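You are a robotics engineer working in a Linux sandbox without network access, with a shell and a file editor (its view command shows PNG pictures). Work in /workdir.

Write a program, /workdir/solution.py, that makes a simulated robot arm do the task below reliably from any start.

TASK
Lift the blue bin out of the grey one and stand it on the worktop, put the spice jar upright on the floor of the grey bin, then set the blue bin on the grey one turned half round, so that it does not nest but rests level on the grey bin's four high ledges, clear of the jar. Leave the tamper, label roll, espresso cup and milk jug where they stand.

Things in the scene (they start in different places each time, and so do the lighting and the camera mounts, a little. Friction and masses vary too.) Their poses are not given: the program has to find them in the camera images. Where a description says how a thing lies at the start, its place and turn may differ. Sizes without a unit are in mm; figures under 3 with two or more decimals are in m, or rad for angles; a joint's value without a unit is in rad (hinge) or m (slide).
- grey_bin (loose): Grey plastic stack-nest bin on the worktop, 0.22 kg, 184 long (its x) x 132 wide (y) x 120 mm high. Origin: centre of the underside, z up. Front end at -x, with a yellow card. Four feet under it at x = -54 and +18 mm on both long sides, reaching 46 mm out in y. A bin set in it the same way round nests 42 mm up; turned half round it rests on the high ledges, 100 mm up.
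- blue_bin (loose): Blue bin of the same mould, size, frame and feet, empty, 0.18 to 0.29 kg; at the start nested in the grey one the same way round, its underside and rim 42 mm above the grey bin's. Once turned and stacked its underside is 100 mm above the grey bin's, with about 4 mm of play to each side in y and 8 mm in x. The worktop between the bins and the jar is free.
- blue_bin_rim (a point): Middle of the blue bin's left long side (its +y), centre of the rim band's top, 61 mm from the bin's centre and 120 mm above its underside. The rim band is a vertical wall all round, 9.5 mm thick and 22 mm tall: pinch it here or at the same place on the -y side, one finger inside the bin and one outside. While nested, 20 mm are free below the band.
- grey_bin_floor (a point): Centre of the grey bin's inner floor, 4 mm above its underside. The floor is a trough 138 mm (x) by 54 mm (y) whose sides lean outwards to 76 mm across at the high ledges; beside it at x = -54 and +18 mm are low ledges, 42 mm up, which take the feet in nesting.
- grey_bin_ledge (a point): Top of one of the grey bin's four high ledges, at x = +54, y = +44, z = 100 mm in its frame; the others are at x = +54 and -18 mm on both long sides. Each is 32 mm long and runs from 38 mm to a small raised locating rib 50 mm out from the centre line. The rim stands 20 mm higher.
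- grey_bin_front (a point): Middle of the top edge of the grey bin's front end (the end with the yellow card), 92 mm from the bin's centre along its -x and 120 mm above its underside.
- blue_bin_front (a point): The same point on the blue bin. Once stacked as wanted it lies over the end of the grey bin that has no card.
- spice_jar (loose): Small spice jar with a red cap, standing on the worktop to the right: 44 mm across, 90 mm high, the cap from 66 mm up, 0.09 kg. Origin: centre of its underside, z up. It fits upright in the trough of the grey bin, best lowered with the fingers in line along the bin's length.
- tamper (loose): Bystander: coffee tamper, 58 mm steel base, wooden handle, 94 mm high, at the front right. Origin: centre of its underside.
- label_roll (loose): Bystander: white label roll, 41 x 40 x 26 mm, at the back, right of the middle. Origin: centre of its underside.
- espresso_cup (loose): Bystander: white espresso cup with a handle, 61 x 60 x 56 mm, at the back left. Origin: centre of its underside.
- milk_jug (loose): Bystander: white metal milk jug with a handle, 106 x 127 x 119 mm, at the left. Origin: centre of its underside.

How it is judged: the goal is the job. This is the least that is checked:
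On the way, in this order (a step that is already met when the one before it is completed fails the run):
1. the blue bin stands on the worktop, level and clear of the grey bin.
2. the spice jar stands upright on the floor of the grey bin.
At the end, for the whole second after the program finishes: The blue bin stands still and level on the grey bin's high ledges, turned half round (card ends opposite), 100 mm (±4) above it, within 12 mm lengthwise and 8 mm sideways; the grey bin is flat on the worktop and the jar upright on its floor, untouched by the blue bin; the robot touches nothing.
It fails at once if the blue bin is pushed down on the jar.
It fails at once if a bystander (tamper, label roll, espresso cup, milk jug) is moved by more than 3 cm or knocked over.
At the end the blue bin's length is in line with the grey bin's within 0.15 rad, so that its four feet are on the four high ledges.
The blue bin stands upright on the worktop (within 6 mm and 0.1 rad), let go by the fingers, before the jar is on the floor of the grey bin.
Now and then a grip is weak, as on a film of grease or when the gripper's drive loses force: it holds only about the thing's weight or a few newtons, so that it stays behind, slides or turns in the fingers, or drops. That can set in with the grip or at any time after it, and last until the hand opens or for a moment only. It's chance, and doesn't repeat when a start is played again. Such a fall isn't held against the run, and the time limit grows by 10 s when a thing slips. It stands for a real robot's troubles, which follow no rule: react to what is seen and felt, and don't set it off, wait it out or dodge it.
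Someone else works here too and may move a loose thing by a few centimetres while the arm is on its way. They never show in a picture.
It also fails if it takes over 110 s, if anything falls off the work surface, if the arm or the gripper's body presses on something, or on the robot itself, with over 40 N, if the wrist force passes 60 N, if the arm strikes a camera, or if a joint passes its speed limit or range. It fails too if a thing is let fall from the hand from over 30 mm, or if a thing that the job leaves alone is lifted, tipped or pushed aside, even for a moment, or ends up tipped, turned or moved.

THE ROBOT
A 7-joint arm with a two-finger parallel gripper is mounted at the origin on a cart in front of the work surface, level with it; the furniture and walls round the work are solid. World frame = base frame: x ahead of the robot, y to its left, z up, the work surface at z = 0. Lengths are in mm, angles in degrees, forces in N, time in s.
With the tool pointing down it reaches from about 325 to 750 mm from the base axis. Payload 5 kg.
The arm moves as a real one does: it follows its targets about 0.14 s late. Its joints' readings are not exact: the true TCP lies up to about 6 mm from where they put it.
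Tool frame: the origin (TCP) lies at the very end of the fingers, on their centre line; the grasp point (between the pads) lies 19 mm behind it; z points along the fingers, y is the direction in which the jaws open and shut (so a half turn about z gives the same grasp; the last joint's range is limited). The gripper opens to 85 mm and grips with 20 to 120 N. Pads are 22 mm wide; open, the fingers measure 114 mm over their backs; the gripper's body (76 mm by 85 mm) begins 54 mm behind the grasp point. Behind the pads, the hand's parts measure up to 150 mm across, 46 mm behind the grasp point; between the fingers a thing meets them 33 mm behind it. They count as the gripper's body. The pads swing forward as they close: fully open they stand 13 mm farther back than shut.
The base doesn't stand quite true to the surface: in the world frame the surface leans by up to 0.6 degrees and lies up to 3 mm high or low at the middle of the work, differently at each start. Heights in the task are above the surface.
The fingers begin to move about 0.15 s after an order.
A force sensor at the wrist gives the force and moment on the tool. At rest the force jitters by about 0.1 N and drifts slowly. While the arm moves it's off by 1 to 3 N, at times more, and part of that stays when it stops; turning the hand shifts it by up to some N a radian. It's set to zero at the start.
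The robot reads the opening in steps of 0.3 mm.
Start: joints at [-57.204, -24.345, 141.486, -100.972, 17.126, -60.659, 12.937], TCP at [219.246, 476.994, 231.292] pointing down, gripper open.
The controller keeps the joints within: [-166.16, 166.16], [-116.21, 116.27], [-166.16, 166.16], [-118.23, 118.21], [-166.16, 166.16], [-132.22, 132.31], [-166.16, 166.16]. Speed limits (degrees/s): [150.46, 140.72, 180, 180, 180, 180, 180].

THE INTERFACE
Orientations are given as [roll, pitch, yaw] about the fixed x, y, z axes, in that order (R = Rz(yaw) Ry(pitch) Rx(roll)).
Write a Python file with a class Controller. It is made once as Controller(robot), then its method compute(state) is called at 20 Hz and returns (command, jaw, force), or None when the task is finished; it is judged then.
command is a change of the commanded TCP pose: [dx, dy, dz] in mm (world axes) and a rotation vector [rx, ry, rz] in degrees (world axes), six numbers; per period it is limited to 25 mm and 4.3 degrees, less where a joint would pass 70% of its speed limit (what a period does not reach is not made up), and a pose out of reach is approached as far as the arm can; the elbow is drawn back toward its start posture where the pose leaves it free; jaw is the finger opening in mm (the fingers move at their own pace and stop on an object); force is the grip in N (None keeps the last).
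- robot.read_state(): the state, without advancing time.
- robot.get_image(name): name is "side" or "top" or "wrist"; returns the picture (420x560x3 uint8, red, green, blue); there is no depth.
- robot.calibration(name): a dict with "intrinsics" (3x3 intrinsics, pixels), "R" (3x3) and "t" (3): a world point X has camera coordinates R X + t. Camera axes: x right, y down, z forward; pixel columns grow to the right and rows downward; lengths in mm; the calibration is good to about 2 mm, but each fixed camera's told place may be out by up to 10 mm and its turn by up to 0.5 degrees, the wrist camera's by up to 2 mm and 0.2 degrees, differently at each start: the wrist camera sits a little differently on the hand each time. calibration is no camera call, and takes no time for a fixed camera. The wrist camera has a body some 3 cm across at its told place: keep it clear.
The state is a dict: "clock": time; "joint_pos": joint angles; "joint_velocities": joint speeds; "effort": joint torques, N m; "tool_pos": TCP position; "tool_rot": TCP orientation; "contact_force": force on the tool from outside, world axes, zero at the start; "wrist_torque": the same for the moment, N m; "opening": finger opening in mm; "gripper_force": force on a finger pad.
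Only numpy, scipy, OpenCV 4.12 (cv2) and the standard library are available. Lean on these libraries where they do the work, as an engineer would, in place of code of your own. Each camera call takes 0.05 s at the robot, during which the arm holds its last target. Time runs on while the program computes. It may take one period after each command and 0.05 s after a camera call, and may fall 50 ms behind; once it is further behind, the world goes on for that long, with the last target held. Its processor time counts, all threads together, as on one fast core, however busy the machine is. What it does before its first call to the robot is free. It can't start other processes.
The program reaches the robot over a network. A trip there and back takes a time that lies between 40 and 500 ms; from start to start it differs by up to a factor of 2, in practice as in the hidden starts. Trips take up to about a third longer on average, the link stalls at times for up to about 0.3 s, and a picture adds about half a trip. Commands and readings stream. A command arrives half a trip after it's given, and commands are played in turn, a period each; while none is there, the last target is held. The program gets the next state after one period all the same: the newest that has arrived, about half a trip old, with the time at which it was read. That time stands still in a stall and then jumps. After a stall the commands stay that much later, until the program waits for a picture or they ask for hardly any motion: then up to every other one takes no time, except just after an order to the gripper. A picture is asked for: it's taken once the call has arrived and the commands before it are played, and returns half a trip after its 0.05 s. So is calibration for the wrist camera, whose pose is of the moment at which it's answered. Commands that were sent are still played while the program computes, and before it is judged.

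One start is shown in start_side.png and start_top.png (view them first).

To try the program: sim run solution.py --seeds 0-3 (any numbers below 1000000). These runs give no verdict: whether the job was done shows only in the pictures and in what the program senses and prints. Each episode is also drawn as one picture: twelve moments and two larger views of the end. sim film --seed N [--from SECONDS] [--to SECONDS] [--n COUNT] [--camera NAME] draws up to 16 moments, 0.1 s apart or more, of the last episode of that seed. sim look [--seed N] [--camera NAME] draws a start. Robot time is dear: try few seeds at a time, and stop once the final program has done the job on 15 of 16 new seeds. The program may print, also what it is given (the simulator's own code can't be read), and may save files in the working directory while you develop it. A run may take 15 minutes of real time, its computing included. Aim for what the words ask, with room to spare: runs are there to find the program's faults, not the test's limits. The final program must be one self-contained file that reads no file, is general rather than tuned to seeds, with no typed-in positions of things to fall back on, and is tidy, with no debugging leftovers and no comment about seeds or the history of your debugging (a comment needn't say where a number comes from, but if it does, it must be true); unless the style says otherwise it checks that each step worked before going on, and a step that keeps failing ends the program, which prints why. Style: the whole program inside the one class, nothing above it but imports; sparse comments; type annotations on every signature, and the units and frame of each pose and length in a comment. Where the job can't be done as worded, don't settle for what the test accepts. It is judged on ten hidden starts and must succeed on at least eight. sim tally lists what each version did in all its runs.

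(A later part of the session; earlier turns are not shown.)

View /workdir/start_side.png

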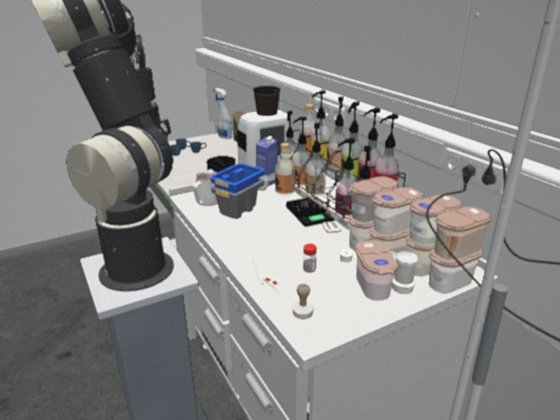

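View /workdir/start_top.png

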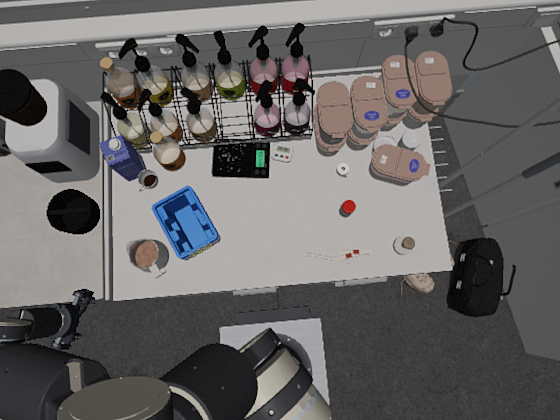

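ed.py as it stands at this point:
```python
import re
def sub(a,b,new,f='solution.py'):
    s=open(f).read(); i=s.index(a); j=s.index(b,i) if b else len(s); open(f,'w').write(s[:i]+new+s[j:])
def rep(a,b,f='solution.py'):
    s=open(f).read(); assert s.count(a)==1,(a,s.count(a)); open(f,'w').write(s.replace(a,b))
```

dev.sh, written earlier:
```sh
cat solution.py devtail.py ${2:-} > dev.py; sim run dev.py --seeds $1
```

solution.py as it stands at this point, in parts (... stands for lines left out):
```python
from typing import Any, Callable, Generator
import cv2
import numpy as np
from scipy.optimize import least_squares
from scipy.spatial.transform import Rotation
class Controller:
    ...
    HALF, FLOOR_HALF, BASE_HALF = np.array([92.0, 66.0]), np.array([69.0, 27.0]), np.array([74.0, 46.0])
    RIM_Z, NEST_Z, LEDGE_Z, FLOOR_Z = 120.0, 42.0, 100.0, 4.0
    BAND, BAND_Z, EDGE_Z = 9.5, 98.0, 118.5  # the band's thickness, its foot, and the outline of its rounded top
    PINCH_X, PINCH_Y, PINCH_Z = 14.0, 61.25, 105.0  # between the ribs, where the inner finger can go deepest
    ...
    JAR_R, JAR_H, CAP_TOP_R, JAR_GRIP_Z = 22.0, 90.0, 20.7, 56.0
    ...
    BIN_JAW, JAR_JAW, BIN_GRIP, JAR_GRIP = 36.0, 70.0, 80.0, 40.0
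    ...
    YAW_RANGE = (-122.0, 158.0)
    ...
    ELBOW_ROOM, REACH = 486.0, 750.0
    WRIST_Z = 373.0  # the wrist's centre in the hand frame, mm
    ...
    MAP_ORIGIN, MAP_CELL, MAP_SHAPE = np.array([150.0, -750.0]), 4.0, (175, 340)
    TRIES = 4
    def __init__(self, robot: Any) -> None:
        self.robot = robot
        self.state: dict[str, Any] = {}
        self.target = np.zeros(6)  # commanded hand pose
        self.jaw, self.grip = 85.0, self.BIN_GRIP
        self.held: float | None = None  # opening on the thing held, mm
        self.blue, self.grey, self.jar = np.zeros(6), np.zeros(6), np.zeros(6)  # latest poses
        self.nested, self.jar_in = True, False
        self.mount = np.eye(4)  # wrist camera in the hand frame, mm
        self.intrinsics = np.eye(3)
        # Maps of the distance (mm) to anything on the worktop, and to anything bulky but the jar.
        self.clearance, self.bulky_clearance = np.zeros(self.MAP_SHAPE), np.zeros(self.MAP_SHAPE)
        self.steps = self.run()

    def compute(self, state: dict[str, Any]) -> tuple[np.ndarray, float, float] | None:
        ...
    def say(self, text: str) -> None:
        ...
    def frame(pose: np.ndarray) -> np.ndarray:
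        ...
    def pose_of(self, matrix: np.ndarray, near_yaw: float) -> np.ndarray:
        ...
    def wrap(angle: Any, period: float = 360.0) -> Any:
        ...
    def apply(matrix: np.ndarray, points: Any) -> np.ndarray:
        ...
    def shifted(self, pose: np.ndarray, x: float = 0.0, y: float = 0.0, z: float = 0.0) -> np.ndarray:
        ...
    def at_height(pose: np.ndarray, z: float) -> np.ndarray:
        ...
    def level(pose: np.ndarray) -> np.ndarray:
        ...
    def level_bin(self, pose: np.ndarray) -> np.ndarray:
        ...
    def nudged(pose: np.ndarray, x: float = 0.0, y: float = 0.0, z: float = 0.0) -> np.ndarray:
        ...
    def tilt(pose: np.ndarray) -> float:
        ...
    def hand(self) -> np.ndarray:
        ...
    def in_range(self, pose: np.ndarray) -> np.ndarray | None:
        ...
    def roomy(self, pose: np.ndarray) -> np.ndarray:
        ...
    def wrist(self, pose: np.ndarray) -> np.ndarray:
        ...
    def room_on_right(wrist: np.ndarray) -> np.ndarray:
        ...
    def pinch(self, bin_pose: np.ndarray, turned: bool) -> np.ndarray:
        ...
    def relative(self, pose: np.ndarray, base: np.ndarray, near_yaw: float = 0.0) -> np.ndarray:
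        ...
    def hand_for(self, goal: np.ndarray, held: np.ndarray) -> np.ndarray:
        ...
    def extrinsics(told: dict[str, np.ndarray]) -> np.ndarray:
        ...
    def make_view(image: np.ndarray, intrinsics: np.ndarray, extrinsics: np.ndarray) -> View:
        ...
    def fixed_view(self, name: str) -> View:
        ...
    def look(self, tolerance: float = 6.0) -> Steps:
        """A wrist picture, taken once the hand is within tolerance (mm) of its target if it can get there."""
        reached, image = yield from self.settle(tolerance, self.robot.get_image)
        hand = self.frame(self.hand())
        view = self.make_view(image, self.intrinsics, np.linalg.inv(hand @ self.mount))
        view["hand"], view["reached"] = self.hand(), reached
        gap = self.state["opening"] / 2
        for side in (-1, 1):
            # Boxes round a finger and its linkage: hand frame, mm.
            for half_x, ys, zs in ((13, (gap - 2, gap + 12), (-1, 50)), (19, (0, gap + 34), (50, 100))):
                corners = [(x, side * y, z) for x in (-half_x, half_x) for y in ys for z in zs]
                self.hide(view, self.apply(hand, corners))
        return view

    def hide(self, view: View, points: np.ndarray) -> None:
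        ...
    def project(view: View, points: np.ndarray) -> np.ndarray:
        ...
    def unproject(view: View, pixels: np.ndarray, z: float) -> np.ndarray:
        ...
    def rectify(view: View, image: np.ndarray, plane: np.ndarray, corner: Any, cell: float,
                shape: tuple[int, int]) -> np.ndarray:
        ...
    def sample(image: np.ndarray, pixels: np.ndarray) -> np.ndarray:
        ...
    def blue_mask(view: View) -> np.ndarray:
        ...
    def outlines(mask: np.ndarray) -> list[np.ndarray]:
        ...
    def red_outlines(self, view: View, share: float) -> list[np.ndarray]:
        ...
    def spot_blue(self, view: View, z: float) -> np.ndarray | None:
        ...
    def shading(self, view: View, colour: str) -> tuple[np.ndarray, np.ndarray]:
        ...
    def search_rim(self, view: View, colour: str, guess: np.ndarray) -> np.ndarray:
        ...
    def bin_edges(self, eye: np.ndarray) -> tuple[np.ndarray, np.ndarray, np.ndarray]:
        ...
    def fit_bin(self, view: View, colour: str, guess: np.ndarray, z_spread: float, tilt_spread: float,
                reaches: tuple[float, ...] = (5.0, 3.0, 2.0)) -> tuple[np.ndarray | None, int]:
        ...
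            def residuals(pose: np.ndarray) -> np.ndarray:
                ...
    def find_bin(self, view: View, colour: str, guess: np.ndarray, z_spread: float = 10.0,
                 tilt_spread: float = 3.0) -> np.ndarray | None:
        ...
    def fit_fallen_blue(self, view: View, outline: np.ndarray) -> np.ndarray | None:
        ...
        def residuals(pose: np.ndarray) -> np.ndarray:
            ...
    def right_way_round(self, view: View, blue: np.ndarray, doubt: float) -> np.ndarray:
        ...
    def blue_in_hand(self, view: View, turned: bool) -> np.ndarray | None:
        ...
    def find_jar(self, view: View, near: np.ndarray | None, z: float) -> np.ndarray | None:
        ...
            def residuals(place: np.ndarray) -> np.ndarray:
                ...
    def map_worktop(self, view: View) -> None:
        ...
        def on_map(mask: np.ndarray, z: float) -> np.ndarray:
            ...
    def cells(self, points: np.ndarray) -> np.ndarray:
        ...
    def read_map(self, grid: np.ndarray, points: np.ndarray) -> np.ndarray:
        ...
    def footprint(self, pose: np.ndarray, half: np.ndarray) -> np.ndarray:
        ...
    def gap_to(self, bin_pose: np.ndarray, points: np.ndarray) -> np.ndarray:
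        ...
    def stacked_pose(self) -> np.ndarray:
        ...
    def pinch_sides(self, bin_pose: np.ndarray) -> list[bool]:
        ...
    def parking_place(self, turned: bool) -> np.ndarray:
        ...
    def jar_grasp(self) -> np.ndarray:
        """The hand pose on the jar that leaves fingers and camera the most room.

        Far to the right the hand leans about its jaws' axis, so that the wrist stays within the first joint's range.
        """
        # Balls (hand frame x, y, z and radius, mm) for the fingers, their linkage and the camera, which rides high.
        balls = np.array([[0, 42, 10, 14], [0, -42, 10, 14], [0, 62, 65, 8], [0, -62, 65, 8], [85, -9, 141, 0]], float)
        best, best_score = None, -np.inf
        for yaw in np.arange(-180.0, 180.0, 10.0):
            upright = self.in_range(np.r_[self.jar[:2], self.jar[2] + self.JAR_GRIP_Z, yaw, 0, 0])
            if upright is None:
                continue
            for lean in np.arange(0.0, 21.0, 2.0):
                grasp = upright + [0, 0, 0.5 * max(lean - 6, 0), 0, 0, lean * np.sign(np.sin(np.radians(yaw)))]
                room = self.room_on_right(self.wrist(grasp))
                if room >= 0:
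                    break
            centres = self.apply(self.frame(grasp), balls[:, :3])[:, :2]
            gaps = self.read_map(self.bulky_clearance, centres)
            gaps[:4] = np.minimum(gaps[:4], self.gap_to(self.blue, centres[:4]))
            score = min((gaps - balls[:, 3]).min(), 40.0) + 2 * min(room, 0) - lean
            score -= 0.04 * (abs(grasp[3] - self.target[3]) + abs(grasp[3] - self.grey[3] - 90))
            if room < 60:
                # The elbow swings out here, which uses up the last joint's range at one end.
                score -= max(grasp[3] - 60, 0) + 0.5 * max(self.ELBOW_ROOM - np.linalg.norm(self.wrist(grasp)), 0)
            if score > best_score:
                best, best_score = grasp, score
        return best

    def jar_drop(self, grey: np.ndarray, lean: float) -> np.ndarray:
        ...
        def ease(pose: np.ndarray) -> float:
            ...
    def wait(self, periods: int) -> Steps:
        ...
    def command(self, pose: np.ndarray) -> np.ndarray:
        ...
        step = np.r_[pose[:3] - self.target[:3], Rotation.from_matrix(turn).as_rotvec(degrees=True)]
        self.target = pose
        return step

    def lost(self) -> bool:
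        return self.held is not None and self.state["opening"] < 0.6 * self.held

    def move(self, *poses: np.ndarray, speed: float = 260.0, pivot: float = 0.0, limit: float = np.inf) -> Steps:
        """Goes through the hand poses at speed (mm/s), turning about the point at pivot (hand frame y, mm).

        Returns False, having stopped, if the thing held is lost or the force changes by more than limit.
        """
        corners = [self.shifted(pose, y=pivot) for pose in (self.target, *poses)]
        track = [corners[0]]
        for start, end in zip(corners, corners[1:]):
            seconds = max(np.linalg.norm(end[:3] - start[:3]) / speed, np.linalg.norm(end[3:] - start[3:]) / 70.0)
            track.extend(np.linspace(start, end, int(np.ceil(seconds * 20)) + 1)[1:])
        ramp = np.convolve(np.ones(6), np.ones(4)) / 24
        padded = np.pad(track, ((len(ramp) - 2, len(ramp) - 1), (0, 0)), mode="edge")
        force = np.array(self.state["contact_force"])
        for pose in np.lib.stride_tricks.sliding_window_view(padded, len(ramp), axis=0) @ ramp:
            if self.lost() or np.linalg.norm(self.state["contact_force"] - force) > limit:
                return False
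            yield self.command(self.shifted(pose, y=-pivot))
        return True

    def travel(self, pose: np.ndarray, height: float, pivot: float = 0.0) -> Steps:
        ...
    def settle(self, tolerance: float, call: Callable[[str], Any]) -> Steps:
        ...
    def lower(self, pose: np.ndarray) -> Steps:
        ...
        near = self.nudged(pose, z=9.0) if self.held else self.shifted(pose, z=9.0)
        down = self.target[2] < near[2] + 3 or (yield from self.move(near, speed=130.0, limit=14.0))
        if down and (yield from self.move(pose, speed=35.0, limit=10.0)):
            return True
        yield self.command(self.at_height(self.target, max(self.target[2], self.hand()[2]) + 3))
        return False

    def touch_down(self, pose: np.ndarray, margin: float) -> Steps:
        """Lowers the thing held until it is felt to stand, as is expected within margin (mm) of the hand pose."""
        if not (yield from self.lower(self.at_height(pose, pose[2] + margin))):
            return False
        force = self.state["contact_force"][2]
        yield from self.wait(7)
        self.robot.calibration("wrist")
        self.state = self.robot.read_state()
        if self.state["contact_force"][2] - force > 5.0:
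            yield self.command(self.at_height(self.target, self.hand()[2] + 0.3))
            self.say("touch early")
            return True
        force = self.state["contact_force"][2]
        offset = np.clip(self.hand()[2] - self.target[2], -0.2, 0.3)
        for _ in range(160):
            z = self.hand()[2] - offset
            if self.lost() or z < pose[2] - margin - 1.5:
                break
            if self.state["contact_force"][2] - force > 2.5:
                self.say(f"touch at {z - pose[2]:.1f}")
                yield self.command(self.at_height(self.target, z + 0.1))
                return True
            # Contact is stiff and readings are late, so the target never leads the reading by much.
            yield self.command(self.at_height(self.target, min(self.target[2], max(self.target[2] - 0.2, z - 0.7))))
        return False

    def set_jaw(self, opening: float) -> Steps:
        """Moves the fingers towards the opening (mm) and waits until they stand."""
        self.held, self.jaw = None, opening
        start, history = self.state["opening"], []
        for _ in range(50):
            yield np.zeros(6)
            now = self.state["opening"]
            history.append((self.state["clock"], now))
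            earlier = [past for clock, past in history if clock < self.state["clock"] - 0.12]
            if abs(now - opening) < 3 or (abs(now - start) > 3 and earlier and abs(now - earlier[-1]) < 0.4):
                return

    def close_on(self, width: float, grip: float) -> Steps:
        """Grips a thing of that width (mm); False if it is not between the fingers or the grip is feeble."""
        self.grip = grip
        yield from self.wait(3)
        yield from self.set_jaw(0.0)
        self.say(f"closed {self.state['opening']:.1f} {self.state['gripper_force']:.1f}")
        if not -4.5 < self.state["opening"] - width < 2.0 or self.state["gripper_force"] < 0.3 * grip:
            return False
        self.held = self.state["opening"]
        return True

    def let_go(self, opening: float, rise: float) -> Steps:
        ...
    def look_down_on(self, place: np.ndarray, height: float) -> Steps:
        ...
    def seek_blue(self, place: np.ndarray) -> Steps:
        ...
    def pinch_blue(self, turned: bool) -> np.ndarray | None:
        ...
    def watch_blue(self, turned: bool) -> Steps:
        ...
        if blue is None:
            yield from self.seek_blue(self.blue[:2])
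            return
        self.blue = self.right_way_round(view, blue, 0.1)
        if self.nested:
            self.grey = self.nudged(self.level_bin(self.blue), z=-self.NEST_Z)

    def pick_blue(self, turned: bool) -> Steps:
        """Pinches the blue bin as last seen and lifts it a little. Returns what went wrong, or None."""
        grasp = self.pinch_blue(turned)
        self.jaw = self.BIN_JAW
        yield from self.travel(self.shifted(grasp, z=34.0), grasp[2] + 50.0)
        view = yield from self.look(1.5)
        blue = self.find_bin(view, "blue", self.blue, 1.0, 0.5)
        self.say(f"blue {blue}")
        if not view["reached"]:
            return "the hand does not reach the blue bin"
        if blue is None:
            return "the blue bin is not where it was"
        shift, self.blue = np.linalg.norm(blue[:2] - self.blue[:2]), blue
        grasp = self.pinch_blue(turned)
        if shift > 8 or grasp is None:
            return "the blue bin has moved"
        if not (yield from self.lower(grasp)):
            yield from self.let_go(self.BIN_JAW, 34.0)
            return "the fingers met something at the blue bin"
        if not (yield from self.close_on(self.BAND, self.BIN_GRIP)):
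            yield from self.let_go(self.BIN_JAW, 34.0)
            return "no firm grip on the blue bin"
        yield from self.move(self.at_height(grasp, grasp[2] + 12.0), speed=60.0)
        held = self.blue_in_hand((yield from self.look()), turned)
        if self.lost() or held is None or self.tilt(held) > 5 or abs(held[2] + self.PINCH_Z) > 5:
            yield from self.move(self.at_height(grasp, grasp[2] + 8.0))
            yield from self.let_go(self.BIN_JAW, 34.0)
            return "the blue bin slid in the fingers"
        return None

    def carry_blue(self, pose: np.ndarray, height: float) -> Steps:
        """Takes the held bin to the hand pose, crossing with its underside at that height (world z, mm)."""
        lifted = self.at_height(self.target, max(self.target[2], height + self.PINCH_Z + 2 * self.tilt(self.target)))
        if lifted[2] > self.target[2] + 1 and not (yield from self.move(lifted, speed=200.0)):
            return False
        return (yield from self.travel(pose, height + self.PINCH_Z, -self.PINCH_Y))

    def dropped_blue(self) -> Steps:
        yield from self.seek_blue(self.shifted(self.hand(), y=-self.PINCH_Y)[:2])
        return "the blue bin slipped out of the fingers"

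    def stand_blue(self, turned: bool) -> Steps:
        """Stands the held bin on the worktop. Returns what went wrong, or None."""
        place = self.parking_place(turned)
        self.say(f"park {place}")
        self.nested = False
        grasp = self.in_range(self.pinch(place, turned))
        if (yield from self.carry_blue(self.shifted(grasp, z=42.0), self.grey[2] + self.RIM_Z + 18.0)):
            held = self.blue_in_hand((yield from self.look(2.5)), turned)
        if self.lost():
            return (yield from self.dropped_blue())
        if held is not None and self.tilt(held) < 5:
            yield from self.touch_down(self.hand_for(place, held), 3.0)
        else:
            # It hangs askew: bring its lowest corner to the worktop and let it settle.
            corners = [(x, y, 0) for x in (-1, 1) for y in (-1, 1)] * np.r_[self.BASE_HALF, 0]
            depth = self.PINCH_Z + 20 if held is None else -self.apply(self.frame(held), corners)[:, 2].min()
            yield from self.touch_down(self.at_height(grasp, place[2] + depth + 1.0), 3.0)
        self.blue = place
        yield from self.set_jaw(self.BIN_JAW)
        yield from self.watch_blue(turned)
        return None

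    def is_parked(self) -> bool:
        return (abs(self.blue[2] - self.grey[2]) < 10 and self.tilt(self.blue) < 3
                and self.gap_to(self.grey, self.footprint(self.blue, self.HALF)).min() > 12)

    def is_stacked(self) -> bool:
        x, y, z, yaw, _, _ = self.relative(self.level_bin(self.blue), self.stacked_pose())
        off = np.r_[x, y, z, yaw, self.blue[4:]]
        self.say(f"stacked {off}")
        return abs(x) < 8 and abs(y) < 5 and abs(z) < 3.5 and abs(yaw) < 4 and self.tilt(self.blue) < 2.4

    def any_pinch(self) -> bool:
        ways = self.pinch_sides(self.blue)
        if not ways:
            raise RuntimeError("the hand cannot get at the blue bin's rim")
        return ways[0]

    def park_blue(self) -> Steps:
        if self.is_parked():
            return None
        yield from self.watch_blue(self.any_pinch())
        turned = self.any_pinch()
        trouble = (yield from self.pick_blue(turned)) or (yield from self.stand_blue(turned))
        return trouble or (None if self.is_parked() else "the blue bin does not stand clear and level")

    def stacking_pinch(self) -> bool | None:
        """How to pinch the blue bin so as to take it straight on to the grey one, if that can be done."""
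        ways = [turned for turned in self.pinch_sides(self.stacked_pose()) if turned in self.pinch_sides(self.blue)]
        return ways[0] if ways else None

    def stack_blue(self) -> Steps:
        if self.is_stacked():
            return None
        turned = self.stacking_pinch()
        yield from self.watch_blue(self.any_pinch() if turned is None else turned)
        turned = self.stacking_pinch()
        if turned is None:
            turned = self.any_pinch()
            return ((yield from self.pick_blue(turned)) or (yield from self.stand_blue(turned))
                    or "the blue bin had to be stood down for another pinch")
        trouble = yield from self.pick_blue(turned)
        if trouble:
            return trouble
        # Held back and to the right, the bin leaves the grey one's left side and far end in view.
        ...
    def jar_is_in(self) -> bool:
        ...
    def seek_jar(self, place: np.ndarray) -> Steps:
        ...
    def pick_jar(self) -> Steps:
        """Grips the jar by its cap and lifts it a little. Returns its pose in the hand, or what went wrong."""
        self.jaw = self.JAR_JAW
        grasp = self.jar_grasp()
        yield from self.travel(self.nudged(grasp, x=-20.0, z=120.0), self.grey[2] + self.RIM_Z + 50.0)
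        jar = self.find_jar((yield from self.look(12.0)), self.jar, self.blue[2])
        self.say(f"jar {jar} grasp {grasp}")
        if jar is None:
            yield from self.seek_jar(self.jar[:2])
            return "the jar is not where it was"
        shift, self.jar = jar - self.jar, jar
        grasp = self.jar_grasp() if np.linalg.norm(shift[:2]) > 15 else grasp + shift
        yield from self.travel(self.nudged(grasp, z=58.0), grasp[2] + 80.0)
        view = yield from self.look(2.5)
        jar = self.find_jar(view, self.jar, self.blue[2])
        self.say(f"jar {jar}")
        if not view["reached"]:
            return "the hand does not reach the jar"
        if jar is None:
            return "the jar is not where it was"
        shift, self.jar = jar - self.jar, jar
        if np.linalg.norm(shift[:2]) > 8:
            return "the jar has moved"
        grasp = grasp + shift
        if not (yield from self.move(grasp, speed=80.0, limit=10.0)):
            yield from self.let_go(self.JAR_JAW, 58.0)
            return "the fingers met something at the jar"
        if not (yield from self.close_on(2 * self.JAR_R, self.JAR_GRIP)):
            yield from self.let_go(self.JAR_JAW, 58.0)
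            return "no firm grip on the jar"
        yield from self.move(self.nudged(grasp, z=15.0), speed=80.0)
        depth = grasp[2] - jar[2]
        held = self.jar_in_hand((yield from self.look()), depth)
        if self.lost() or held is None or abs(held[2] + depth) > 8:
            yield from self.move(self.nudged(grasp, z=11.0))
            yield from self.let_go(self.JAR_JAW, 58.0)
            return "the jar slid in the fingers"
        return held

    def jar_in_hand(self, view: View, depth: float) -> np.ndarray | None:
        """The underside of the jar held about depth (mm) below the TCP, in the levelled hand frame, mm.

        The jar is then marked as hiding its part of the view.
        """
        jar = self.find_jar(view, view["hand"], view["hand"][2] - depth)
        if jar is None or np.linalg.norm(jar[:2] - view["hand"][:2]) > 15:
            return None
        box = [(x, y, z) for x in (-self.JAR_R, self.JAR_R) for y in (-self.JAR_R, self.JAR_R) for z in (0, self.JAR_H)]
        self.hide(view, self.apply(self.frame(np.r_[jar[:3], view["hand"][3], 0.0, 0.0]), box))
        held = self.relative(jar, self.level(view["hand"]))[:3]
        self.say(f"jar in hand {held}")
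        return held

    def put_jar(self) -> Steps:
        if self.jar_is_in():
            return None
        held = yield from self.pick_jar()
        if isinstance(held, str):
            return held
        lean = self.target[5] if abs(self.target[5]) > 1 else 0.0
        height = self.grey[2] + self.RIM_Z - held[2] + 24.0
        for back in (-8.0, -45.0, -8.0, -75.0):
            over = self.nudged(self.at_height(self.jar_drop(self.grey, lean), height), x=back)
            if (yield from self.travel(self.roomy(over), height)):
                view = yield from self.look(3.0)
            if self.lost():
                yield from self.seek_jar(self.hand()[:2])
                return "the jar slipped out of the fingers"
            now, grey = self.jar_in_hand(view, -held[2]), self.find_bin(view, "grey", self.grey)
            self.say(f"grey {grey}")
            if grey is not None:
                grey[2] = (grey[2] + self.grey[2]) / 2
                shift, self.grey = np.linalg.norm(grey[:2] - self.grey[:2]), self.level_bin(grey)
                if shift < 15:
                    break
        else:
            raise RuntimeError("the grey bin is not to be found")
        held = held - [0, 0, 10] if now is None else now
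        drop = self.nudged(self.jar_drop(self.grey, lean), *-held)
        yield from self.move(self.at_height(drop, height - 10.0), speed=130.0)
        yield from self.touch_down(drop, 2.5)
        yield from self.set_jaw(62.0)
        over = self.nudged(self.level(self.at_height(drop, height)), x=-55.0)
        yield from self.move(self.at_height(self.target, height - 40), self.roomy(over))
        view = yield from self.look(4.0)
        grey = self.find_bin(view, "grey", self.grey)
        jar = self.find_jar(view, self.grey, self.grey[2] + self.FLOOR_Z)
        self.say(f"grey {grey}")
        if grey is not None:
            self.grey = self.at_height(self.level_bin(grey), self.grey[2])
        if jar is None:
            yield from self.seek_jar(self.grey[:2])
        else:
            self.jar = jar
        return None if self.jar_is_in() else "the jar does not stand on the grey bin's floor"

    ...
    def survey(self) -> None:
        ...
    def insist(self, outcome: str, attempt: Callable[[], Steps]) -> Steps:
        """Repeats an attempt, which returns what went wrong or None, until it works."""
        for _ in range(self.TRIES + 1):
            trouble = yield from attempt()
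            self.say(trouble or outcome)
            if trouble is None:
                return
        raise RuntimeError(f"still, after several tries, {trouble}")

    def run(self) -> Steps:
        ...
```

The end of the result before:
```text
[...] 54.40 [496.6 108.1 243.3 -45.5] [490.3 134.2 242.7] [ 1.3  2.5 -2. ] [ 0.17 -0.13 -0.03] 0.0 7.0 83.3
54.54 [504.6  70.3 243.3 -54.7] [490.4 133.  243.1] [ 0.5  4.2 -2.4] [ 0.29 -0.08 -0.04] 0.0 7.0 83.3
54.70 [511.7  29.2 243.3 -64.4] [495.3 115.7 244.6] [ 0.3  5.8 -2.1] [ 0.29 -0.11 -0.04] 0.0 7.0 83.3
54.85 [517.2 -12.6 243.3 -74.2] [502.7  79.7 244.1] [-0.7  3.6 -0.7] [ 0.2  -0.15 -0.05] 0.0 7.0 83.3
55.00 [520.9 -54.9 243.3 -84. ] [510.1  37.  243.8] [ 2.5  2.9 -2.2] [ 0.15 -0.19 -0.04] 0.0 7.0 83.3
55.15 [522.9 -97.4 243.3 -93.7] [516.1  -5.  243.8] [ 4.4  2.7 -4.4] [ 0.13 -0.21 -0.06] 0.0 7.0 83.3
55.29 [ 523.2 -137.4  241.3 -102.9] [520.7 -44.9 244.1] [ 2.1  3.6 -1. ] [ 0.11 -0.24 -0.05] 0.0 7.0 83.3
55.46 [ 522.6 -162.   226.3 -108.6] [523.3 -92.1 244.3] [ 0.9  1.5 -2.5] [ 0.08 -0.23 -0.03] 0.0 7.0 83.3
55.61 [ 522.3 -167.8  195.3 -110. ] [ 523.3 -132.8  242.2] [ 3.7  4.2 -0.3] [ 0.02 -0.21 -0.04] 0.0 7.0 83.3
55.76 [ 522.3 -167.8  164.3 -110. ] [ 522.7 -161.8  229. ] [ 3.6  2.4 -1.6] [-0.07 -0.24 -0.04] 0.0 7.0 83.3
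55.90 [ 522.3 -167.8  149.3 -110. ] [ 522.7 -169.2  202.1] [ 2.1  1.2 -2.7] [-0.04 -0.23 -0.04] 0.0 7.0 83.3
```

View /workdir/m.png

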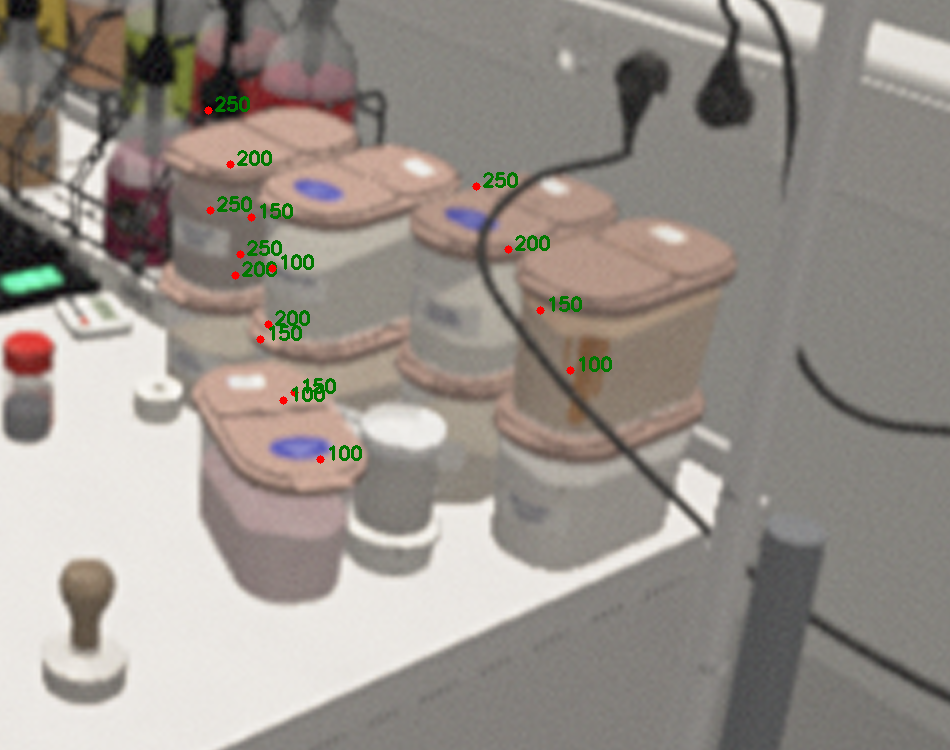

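```bash
cd /workdir; python3 - <<'E'
from ed import *
rep("score = min((gaps - balls[:, 3]).min(), 40.0) + 2 * min(room, 0) - lean","gaps -= balls[:, 3]\n            score = min(gaps[:4].min(), 35.0) + 0.5 * min(gaps[4], 40.0) + 2 * min(room, 0) - lean")
rep("        self.blue, self.grey, self.jar = np.zeros(6)","        self.firm = 0.0  # pad force when the thing held was last seen, N\n        self.blue, self.grey, self.jar = np.zeros(6)")
rep("self.nested, self.jar_in = True, False","self.nested, self.jar_in = True, False\n        self.jostled = False  # whether the blue bin may have struck the grey one")
rep('''        view["hand"], view["reached"] = self.hand(), reached
''','''        view["hand"], view["reached"] = self.hand(), reached
        self.firm = self.state["gripper_force"]
''')
rep('''    def move(self''','''    def slipping(self) -> bool:
        return self.lost() or (self.held is not None and self.state["gripper_force"] < 0.8 * self.firm - 3)

    def move(self''')
rep("if the thing held is lost or the force","if the thing held slips or the force")
rep("if self.lost() or np.linalg.norm(self.state","if self.slipping() or np.linalg.norm(self.state")
rep('''        self.held = self.state["opening"]
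''','''        self.held, self.firm = self.state["opening"], self.state["gripper_force"]
''')
sub("    def touch_down","    def set_jaw",'''    def touch_down(self, pose: np.ndarray, margin: float) -> Steps:
        """Lowers the thing held until it is felt to stand, or until the hand is well below the pose.

        Contact is expected within margin (mm) of the hand pose. Returns False if it had to stop on the way there.
        """
        if not (yield from self.lower(self.nudged(pose, z=margin))):
            return False
        force = self.state["contact_force"][2]
        yield from self.wait(7)
        self.robot.calibration("wrist")
        self.state = self.robot.read_state()
        if self.state["contact_force"][2] - force < 5.0:
            force = self.state["contact_force"][2]
        offset = np.clip(self.hand()[2] - self.target[2], -0.2, 0.3)
        for _ in range(160):
            z = self.hand()[2] - offset
            if self.state["contact_force"][2] - force > 2.5:
                self.say(f"touch at {z - pose[2]:.1f}")
                yield self.command(self.at_height(self.target, z + 0.1))
                break
            if self.lost() or z < pose[2] - margin - 1.5:
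                break
            # Contact is stiff and readings are late, so the target never leads the reading by much.
            yield self.command(self.at_height(self.target, min(self.target[2], max(self.target[2] - 0.2, z - 0.7))))
        return self.hand()[2] < pose[2] + margin + 5

''')
sub("    def pick_blue","    def is_parked",'''    def pick_blue(self, turned: bool) -> Steps:
        """Pinches the blue bin and lifts it a little. Returns its pose in the hand, or what went wrong."""
        grasp = self.pinch_blue(turned)
        self.jaw = self.BIN_JAW
        yield from self.travel(self.shifted(grasp, z=34.0), grasp[2] + 50.0)
        view = yield from self.look(1.8)
        blue = self.find_bin(view, "blue", self.blue, 1.0, 0.5)
        self.say(f"blue {blue}")
        if not view["reached"]:
            return "the hand does not reach the blue bin"
        if blue is None:
            return "the blue bin is not where it was"
        shift, self.blue = np.linalg.norm(blue[:2] - self.blue[:2]), blue
        grasp = self.pinch_blue(turned)
        if shift > 8 or grasp is None:
            return "the blue bin has moved"
        if not (yield from self.lower(grasp)):
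            yield from self.let_go(self.BIN_JAW, 34.0)
            return "the fingers met something at the blue bin"
        if not (yield from self.close_on(self.BAND, self.BIN_GRIP)):
            yield from self.let_go(self.BIN_JAW, 34.0)
            return "no firm grip on the blue bin"
        lifted = yield from self.move(self.nudged(grasp, z=12.0), speed=60.0)
        held = self.blue_in_hand((yield from self.look()), turned) if lifted else None
        if not self.sits_well(held) or abs(held[2] + self.PINCH_Z) > 5 or self.firm < 0.7 * self.grip:
            self.held = None
            yield from self.move(self.at_height(grasp, min(self.target[2], grasp[2] + 8.0)))
            yield from self.let_go(self.BIN_JAW, 34.0)
            return "the blue bin slid in the fingers"
        return held

    def sits_well(self, held: np.ndarray | None) -> bool:
        return held is not None and self.tilt(held) < 5 and not self.lost()

    def hang(self, held: np.ndarray | None) -> float:
        """How far (mm) the held bin's lowest corner is below the TCP of a level hand."""
        if held is None:
            return self.PINCH_Z + 25.0
        corners = [(x, y, 0) for x in (-1, 1) for y in (-1, 1)] * np.r_[self.BASE_HALF, 0]
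        return -self.apply(self.frame(held), corners)[:, 2].min()

    def crossing_height(self, held: np.ndarray | None) -> float:
        """World z (mm) of the TCP at which the held bin clears the grey one."""
        return self.grey[2] + self.RIM_Z + self.hang(held) + 26.0

    def carry_blue(self, pose: np.ndarray, held: np.ndarray | None) -> Steps:
        """Takes the held bin to the hand pose, over whatever lies between. False if it slips on the way."""
        if np.linalg.norm((pose - self.target)[[0, 1, 3]]) < 5:
            return (yield from self.move(pose, speed=130.0))
        height = self.crossing_height(held)
        clear = self.at_height(self.target, max(self.target[2], height - 10.0 + 2 * self.tilt(self.target)))
        if clear[2] > self.target[2] + 1 and not (yield from self.move(clear, speed=220.0)):
            return False
        return (yield from self.travel(pose, height, -self.PINCH_Y))

    def seat_blue(self, goal: np.ndarray, held: np.ndarray | None, turned: bool) -> Steps:
        """Lowers the held bin from just above on to the goal pose and lets go. False if it is still to be put down."""
        for _ in range(self.TRIES):
            if not self.sits_well(held):
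                break
            if (yield from self.touch_down(self.hand_for(goal, held), 2.5)):
                yield from self.release_blue(goal, turned)
                return True
            held = self.blue_in_hand((yield from self.look(2.5)), turned)
        return False

    def release_blue(self, place: np.ndarray, turned: bool) -> Steps:
        self.blue = place
        yield from self.set_jaw(self.BIN_JAW)
        yield from self.watch_blue(turned)

    def dropped_blue(self) -> Steps:
        self.jostled = True
        yield from self.seek_blue(self.shifted(self.hand(), y=-self.PINCH_Y)[:2])
        return "the blue bin slipped out of the fingers"

    def stand_blue(self, turned: bool, held: np.ndarray | None) -> Steps:
        """Stands the held bin on the worktop. Returns what went wrong, or None."""
        place = self.parking_place(turned)
        self.say(f"park {place}")
        self.nested = False
        grasp = self.in_range(self.pinch(place, turned))
        for _ in range(self.TRIES + 2):
            there = yield from self.carry_blue(self.at_height(grasp, place[2] + self.hang(held) + 36.0), held)
            if not self.lost():
                held = self.blue_in_hand((yield from self.look(2.5)), turned)
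            if self.lost():
                return (yield from self.dropped_blue())
            if not there:
                continue
            if self.sits_well(held):
                if (yield from self.seat_blue(place, held, turned)):
                    return None
            # Hanging askew, it is let go with its lowest corner on the worktop and rights itself.
            elif (yield from self.touch_down(self.at_height(grasp, place[2] + self.hang(held) - 1.0), 3.0)):
                self.jostled = True
                yield from self.release_blue(place, turned)
                return None
        raise RuntimeError("the blue bin cannot be put down")

''')
sub("    def park_blue","    # The jar",'''    def move_blue_aside(self) -> Steps:
        """Takes the blue bin, as just seen, to a free place. Returns what went wrong, or None."""
        turned = self.any_pinch()
        held = yield from self.pick_blue(turned)
        return held if isinstance(held, str) else (yield from self.stand_blue(turned, held))

    def park_blue(self) -> Steps:
        if self.jostled and self.is_parked():
            yield from self.check_grey()
        if self.is_parked():
            return None
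        yield from self.watch_blue(self.any_pinch())
        trouble = yield from self.move_blue_aside()
        return trouble or (None if self.is_parked() else "the blue bin does not stand clear and level")

    def stacking_pinch(self) -> bool | None:
        """How to pinch the blue bin so as to take it straight on to the grey one, if that is to be done."""
        if self.jostled and not self.is_parked():
            return None
        ways = [turned for turned in self.pinch_sides(self.stacked_pose()) if turned in self.pinch_sides(self.blue)]
        return ways[0] if ways else None

    def check_grey(self) -> Steps:
        """Finds the grey bin afresh and, once the jar is in it, makes sure that it still stands."""
        for _ in range(self.TRIES):
            view = yield from self.look_down_on(self.grey[:2], 260.0)
            grey = self.find_bin(view, "grey", self.grey)
            if grey is not None and self.note_grey(grey) < 30:
                break
        else:
            raise RuntimeError("the grey bin is not to be found")
        self.jostled = False
        if self.jar_in and self.find_jar(view, self.grey, self.grey[2] + self.FLOOR_Z) is None:
            raise RuntimeError("the jar has been knocked over in the grey bin")

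    def note_grey(self, grey: np.ndarray, trust: float = 0.0) -> float:
        """Takes on a new sighting of the grey bin, its height with that weight. Returns how far it moved, mm."""
        grey = self.at_height(self.level_bin(grey), self.grey[2] + trust * (grey[2] - self.grey[2]))
        shift, self.grey = float(np.linalg.norm(grey[:2] - self.grey[:2])), grey
        return shift

    def stack_blue(self) -> Steps:
        if self.is_stacked():
            return None
        if self.jostled and self.is_parked():
            yield from self.check_grey()
        turned = self.stacking_pinch()
        yield from self.watch_blue(self.any_pinch() if turned is None else turned)
        turned = self.stacking_pinch()
        if turned is None:
            return (yield from self.move_blue_aside()) or "the blue bin had to be stood down for another pinch"
        held = yield from self.pick_blue(turned)
        if isinstance(held, str):
            return held
        # Held back and to the right (hand frame, mm), the bin leaves the grey one's left side and far end in view.
        for back, aside in ((-34.0, -33.0), (-28.0, -70.0), (-34.0, -45.0), (-15.0, -95.0)):
            over = self.at_height(self.in_range(self.pinch(self.stacked_pose(), turned)), self.crossing_height(held))
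            there = yield from self.carry_blue(self.shifted(over, back, aside), held)
            if self.lost():
                break
            view = yield from self.look(1.5)
            held = self.blue_in_hand(view, turned)
            grey = self.find_bin(view, "grey", self.grey, 1.0, 0.5) if there else None
            self.say(f"grey {grey}")
            shift = np.inf if grey is None else self.note_grey(grey, 1.0)
            if not self.sits_well(held):
                self.jostled = True
                break
            if shift > 10:
                continue
            grasp = self.hand_for(self.stacked_pose(), held)
            if not (yield from self.move(self.nudged(grasp, z=36.0), speed=110.0)):
                continue
            if (yield from self.seat_blue(self.stacked_pose(), held, turned)):
                return None if self.is_stacked() else "the blue bin does not rest level on the ledges"
            held, self.jostled = None, True
            break
        if self.lost():
            return (yield from self.dropped_blue())
        return (yield from self.stand_blue(turned, held)) or "the blue bin could not be brought on to the ledges"

''')
sub("        yield from self.move(self.nudged(grasp, z=15.0)","        return held\n\n    def jar_in_hand",'''        lifted = yield from self.move(self.nudged(grasp, z=15.0), speed=80.0)
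        depth = grasp[2] - jar[2]
        held = self.jar_in_hand((yield from self.look()), depth) if lifted else None
        if self.lost() or held is None or abs(held[2] + depth) > 8 or self.firm < 0.7 * self.grip:
            self.held = None
            yield from self.move(self.at_height(grasp, min(self.target[2], grasp[2] + 11.0)))
            yield from self.let_go(self.JAR_JAW, 58.0)
            return "the jar slid in the fingers"
''')
sub("    def put_jar","    # The job",'''    def lower_jar(self, held: np.ndarray) -> Steps:
        """Takes the jar, held as jar_in_hand has it, to the grey bin's floor. False if it is lost on the way."""
        lean = self.target[5] if abs(self.target[5]) > 1 else 0.0
        back, inside = -8.0, False
        for _ in range(2 * self.TRIES):
            height = self.grey[2] + self.RIM_Z - held[2] + 26.0
            over = self.nudged(self.at_height(self.jar_drop(self.grey, lean), height), x=back)
            there = inside or (yield from self.travel(self.roomy(over), height))
            if self.lost():
                return False
            view = yield from self.look(3.0)
            now = self.jar_in_hand(view, -held[2])
            held = held - [0, 0, 6] if now is None else now
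            if not there or self.lost():
                continue
            if not inside:
                grey = self.find_bin(view, "grey", self.grey)
                self.say(f"grey {grey}")
                if grey is None:
                    back -= 30.0
                if grey is None or self.note_grey(grey, 0.5) > 15:
                    continue
                drop = self.nudged(self.jar_drop(self.grey, lean), *-held)
                inside = yield from self.move(self.at_height(drop, height - 10.0), speed=130.0)
            if inside and (yield from self.touch_down(self.at_height(drop, self.grey[2] + self.FLOOR_Z - held[2]), 2.5)):
                return True
        raise RuntimeError("the jar cannot be brought into the grey bin")

    def put_jar(self) -> Steps:
        if self.jar_is_in():
            return None
        held = yield from self.pick_jar()
        if isinstance(held, str):
            return held
        if not (yield from self.lower_jar(held)):
            yield from self.seek_jar(self.hand()[:2])
            return "the jar slipped out of the fingers"
        yield from self.set_jaw(62.0)
        above = self.at_height(self.target, self.grey[2] + self.RIM_Z + 40.0)
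        yield from self.move(above, self.roomy(self.nudged(self.level(above), x=-55.0, z=40.0)))
        view = yield from self.look(4.0)
        grey = self.find_bin(view, "grey", self.grey)
        jar = self.find_jar(view, self.grey, self.grey[2] + self.FLOOR_Z)
        if grey is not None:
            self.note_grey(grey)
        if jar is None:
            yield from self.seek_jar(self.grey[:2])
        else:
            self.jar = jar
        return None if self.jar_is_in() else "the jar does not stand on the grey bin's floor"

''')
rep("for _ in range(self.TRIES + 1):\n            trouble","for _ in range(self.TRIES + 2):\n            trouble")
E
cat > inj.py <<'E'

Dev = Controller
class Controller(Dev):
    """Test only: opens the fingers for a moment to imitate a drop."""
    t_high=None; fired=0
    def compute(s,st):
        r=super().compute(st)
        if r is None: return r
        stage='jar' if s.grip==s.JAR_GRIP else 'stack' if s.jar_in else 'park'
        if s.t_high is None and s.held and stage==STAGE and WHEN(s): s.t_high=st['clock']; print('INJECT',st['clock'])
        if s.t_high is not None and s.fired<5:
            s.fired+=1; return r[0],(11.5 if stage!='jar' else 47),r[2]
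        return r
E
(echo "STAGE='stack'; WHEN=lambda s: s.target[2]>230 and np.linalg.norm(s.hand()[:2]-s.pinch(s.stacked_pose(),True)[:2])<52"; cat inj.py) > i1.py
(echo "STAGE='park'; WHEN=lambda s: np.linalg.norm(s.shifted(s.hand(),y=-61)[:2]-s.grey[:2])>190"; cat inj.py) > i2.py
(echo "STAGE='jar'; WHEN=lambda s: np.linalg.norm(s.hand()[:2]-s.grey[:2])<22"; cat inj.py) > i3.py
bash dev.sh 10 i1.py; bash dev.sh 11 i2.py;  bash dev.sh 13 i3.py
```

```text
seed 10: ran (60.88 s, 1.04 s of it while the program computed)
  peaks (forces smoothed over 0.04 s; joint_speed as a share of its limit): {'wrist_N': 27.42, 'joint_speed': 0.72}
  printed:
    tag 1914173_91
      3.3 s  blue [513.9 165.4  40.9  -1.6   0.7  -0.6]
      4.7 s  blue [512.7 163.3  40.3  -1.5   0.3  -0.4]
      7.1 s  closed 7.8 78.9
      8.6 s  in hand [ -14.9  -59.9 -103.8   -0.2   -0.2    0.5] 141
      8.6 s  park [510.  -60.   -1.2 -50.    0.    0. ]
     12.1 s  in hand [ -15.   -59.8 -103.8   -0.1   -0.1    0.5] 140
     15.4 s  touch at 0.2
     17.6 s  blue [512.8 -59.9  -1.5 -49.9   0.6  -0.1]
     17.6 s  the blue bin stands on the worktop
     17.6 s  jar in [  11.9 -480.9    1.2]
     19.9 s  jar [ 520.5 -320.6   -4.2    0.     0.     0. ] grasp [ 511.  -316.9   56.     0.     0.     0. ]
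     21.4 s  jar [ 518.2 -321.2   -5.8    0.     0.     0. ]
     23.5 s  closed 41.6 39.1
     24.8 s  jar in hand [  1.5   1.7 -53.7]
     28.4 s  jar in hand [  2.    1.7 -53.1]
     28.4 s  grey [509.6 163.9   1.7  -1.6   0.4   0.2]
     33.8 s  touch at -0.0
     36.2 s  jar in [ 0.5 -0.1  6.4]
     36.2 s  the jar stands in the grey bin
     36.2 s  stacked [  -7.5  222.8 -101.8  131.8    0.6   -0.1]
     38.2 s  blue [509.9 -63.6  -0.7 -49.9   0.2   0.2]
     39.7 s  blue [509.8 -62.7  -0.3 -49.8   0.3   0.3]
     41.9 s  closed 7.5 79.1
     43.2 s  in hand [  14.3  -60.2 -105.6  179.9    0.3    0.3] 147
    INJECT 46.7167
     47.2 s  in hand [  13.8  -60.1 -109.8  179.8    0.7   -0. ] 153
     47.2 s  grey [512.3 165.4   0.3  -1.6   0.   -0. ]
     49.8 s  fallen [481.  176.2  76.1 176.7  -3.  -13.5]
     49.8 s  the blue bin slipped out of the fingers
     49.8 s  stacked [  3.8  -3.  -27.6  -1.7  -3.  -13.5]
     51.7 s  blue None
     59.3 s  giving up: the blue bin is out of sight or lies on its side
seed 10 drawn, picture: /workdir/pics/film_18_10.png
1 run
seed 11: ran (27.46 s, 1.1 s of it while the program computed)
  peaks (forces smoothed over 0.04 s; joint_speed as a share of its limit): {'wrist_N': 4.79, 'joint_speed': 0.69}
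  printed:
    tag 1921913_8
      2.9 s  blue [407.1 256.8  35.  -20.    0.2   0.5]
      4.5 s  blue [407.6 255.1  35.5 -20.3  -0.2   0.3]
      6.8 s  closed 7.5 80.3
      8.1 s  in hand [ -15.3  -61.7 -104.7   -0.2   -0.3    0. ] 139
      8.1 s  park [520. -90.  -7. -60.   0.   0.]
    INJECT 10.4
     11.5 s  off [0.6 4.  2.4 0.9 1.  0.3]
     12.0 s  in hand None 0
     14.2 s  fallen [513.8 -78.7  28.9 -52.5 -32.5  -9.3]
     14.2 s  the blue bin slipped out of the fingers
     16.4 s  off [ 1.4  1.8  5.9 -0.1  2.1  0.2]
     16.9 s  blue None
     19.6 s  off [ 5.3  2.9 -4.4 -0.3 -7.1 -2.6]
     25.9 s  giving up: the blue bin is out of sight or lies on its side
seed 11 drawn, picture: /workdir/pics/film_19_11.png
1 run
seed 13: ran (55.99 s, 0.35 s of it while the program computed)
  peaks (forces smoothed over 0.04 s; joint_speed as a share of its limit): {'wrist_N': 19.67, 'joint_speed': 0.46}; upsets: ['spice_jar was moved 32 mm at 12.1 s']
  printed:
    tag 1925239_85
      3.1 s  blue [504.  142.2  41.4 -15.7   0.4   0.5]
      4.6 s  blue [502.8 140.6  41.4 -15.8  -0.    0.5]
      6.7 s  closed 7.5 80.0
      8.0 s  in hand [ -15.5  -62.1 -104.6   -0.1   -0.1    0.4] 138
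      8.0 s  park [ 490.  -180.    -0.6  -70.     0.     0. ]
     10.0 s  in hand [  -9.5  -61.3 -109.6    0.1    0.3   -3.4] 137
     12.8 s  in hand [  -9.5  -61.3 -109.7    0.1    0.4   -3.4] 138
     16.8 s  touch at -0.5
     18.9 s  blue [ 491.4 -180.8   -1.2  -70.2    0.2    0.6]
     18.9 s  the blue bin stands on the worktop
     18.9 s  jar in [ 169.2 -468.8    0.6]
     20.7 s  jar [ 518.8 -390.7   -1.9    0.     0.     0. ] grasp [ 541.  -356.1   57.   -30.     0.    -8. ]
     22.3 s  jar [ 516.  -391.1   -4.5    0.     0.     0. ]
     24.4 s  closed 41.0 38.6
     26.3 s  the jar slid in the fingers
     26.3 s  jar in [ 154.6 -509.3   -3.9]
     27.8 s  jar [ 517.9 -392.3   -2.9    0.     0.     0. ] grasp [ 516.  -391.1   57.5  -30.     0.   -18. ]
     29.1 s  jar [ 516.5 -392.5   -2.9    0.     0.     0. ]
     31.1 s  closed 40.7 39.4
     32.3 s  jar in hand [ -0.   -0.5 -61.4]
    INJECT 35.5417
     36.0 s  jar in hand [  0.5  -0.6 -60.2]
     36.0 s  grey [505.5 143.4   2.2 -16.    0.9  -0.1]
     38.7 s  the jar slipped out of the fingers
     38.7 s  jar in [ 21.9 -19.2  13.1]
     42.2 s  jar None grasp [520.6 117.   69.9 -80.    0.    0. ]
     44.1 s  the jar is not where it was
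     44.1 s  jar in [ 20.9 -23.2  13.7]
     45.6 s  jar None grasp [518.6 113.5  70.5 -80.    0.    0. ]
     47.6 s  the jar is not where it was
     47.6 s  jar in [ 20.7 -22.4  12.1]
     49.1 s  jar None grasp [518.5 114.2  68.9 -80.    0.    0. ]
     51.1 s  the jar is not where it was
     51.1 s  jar in [ 20.6 -22.3  12. ]
     52.6 s  jar None grasp [518.5 114.4  68.8 -80.    0.    0. ]
     54.6 s  the jar is not where it was
     54.6 s  giving up: still, after several tries, the jar is not where it was
seed 13 drawn, picture: /workdir/pics/film_20_13.png
1 run
```

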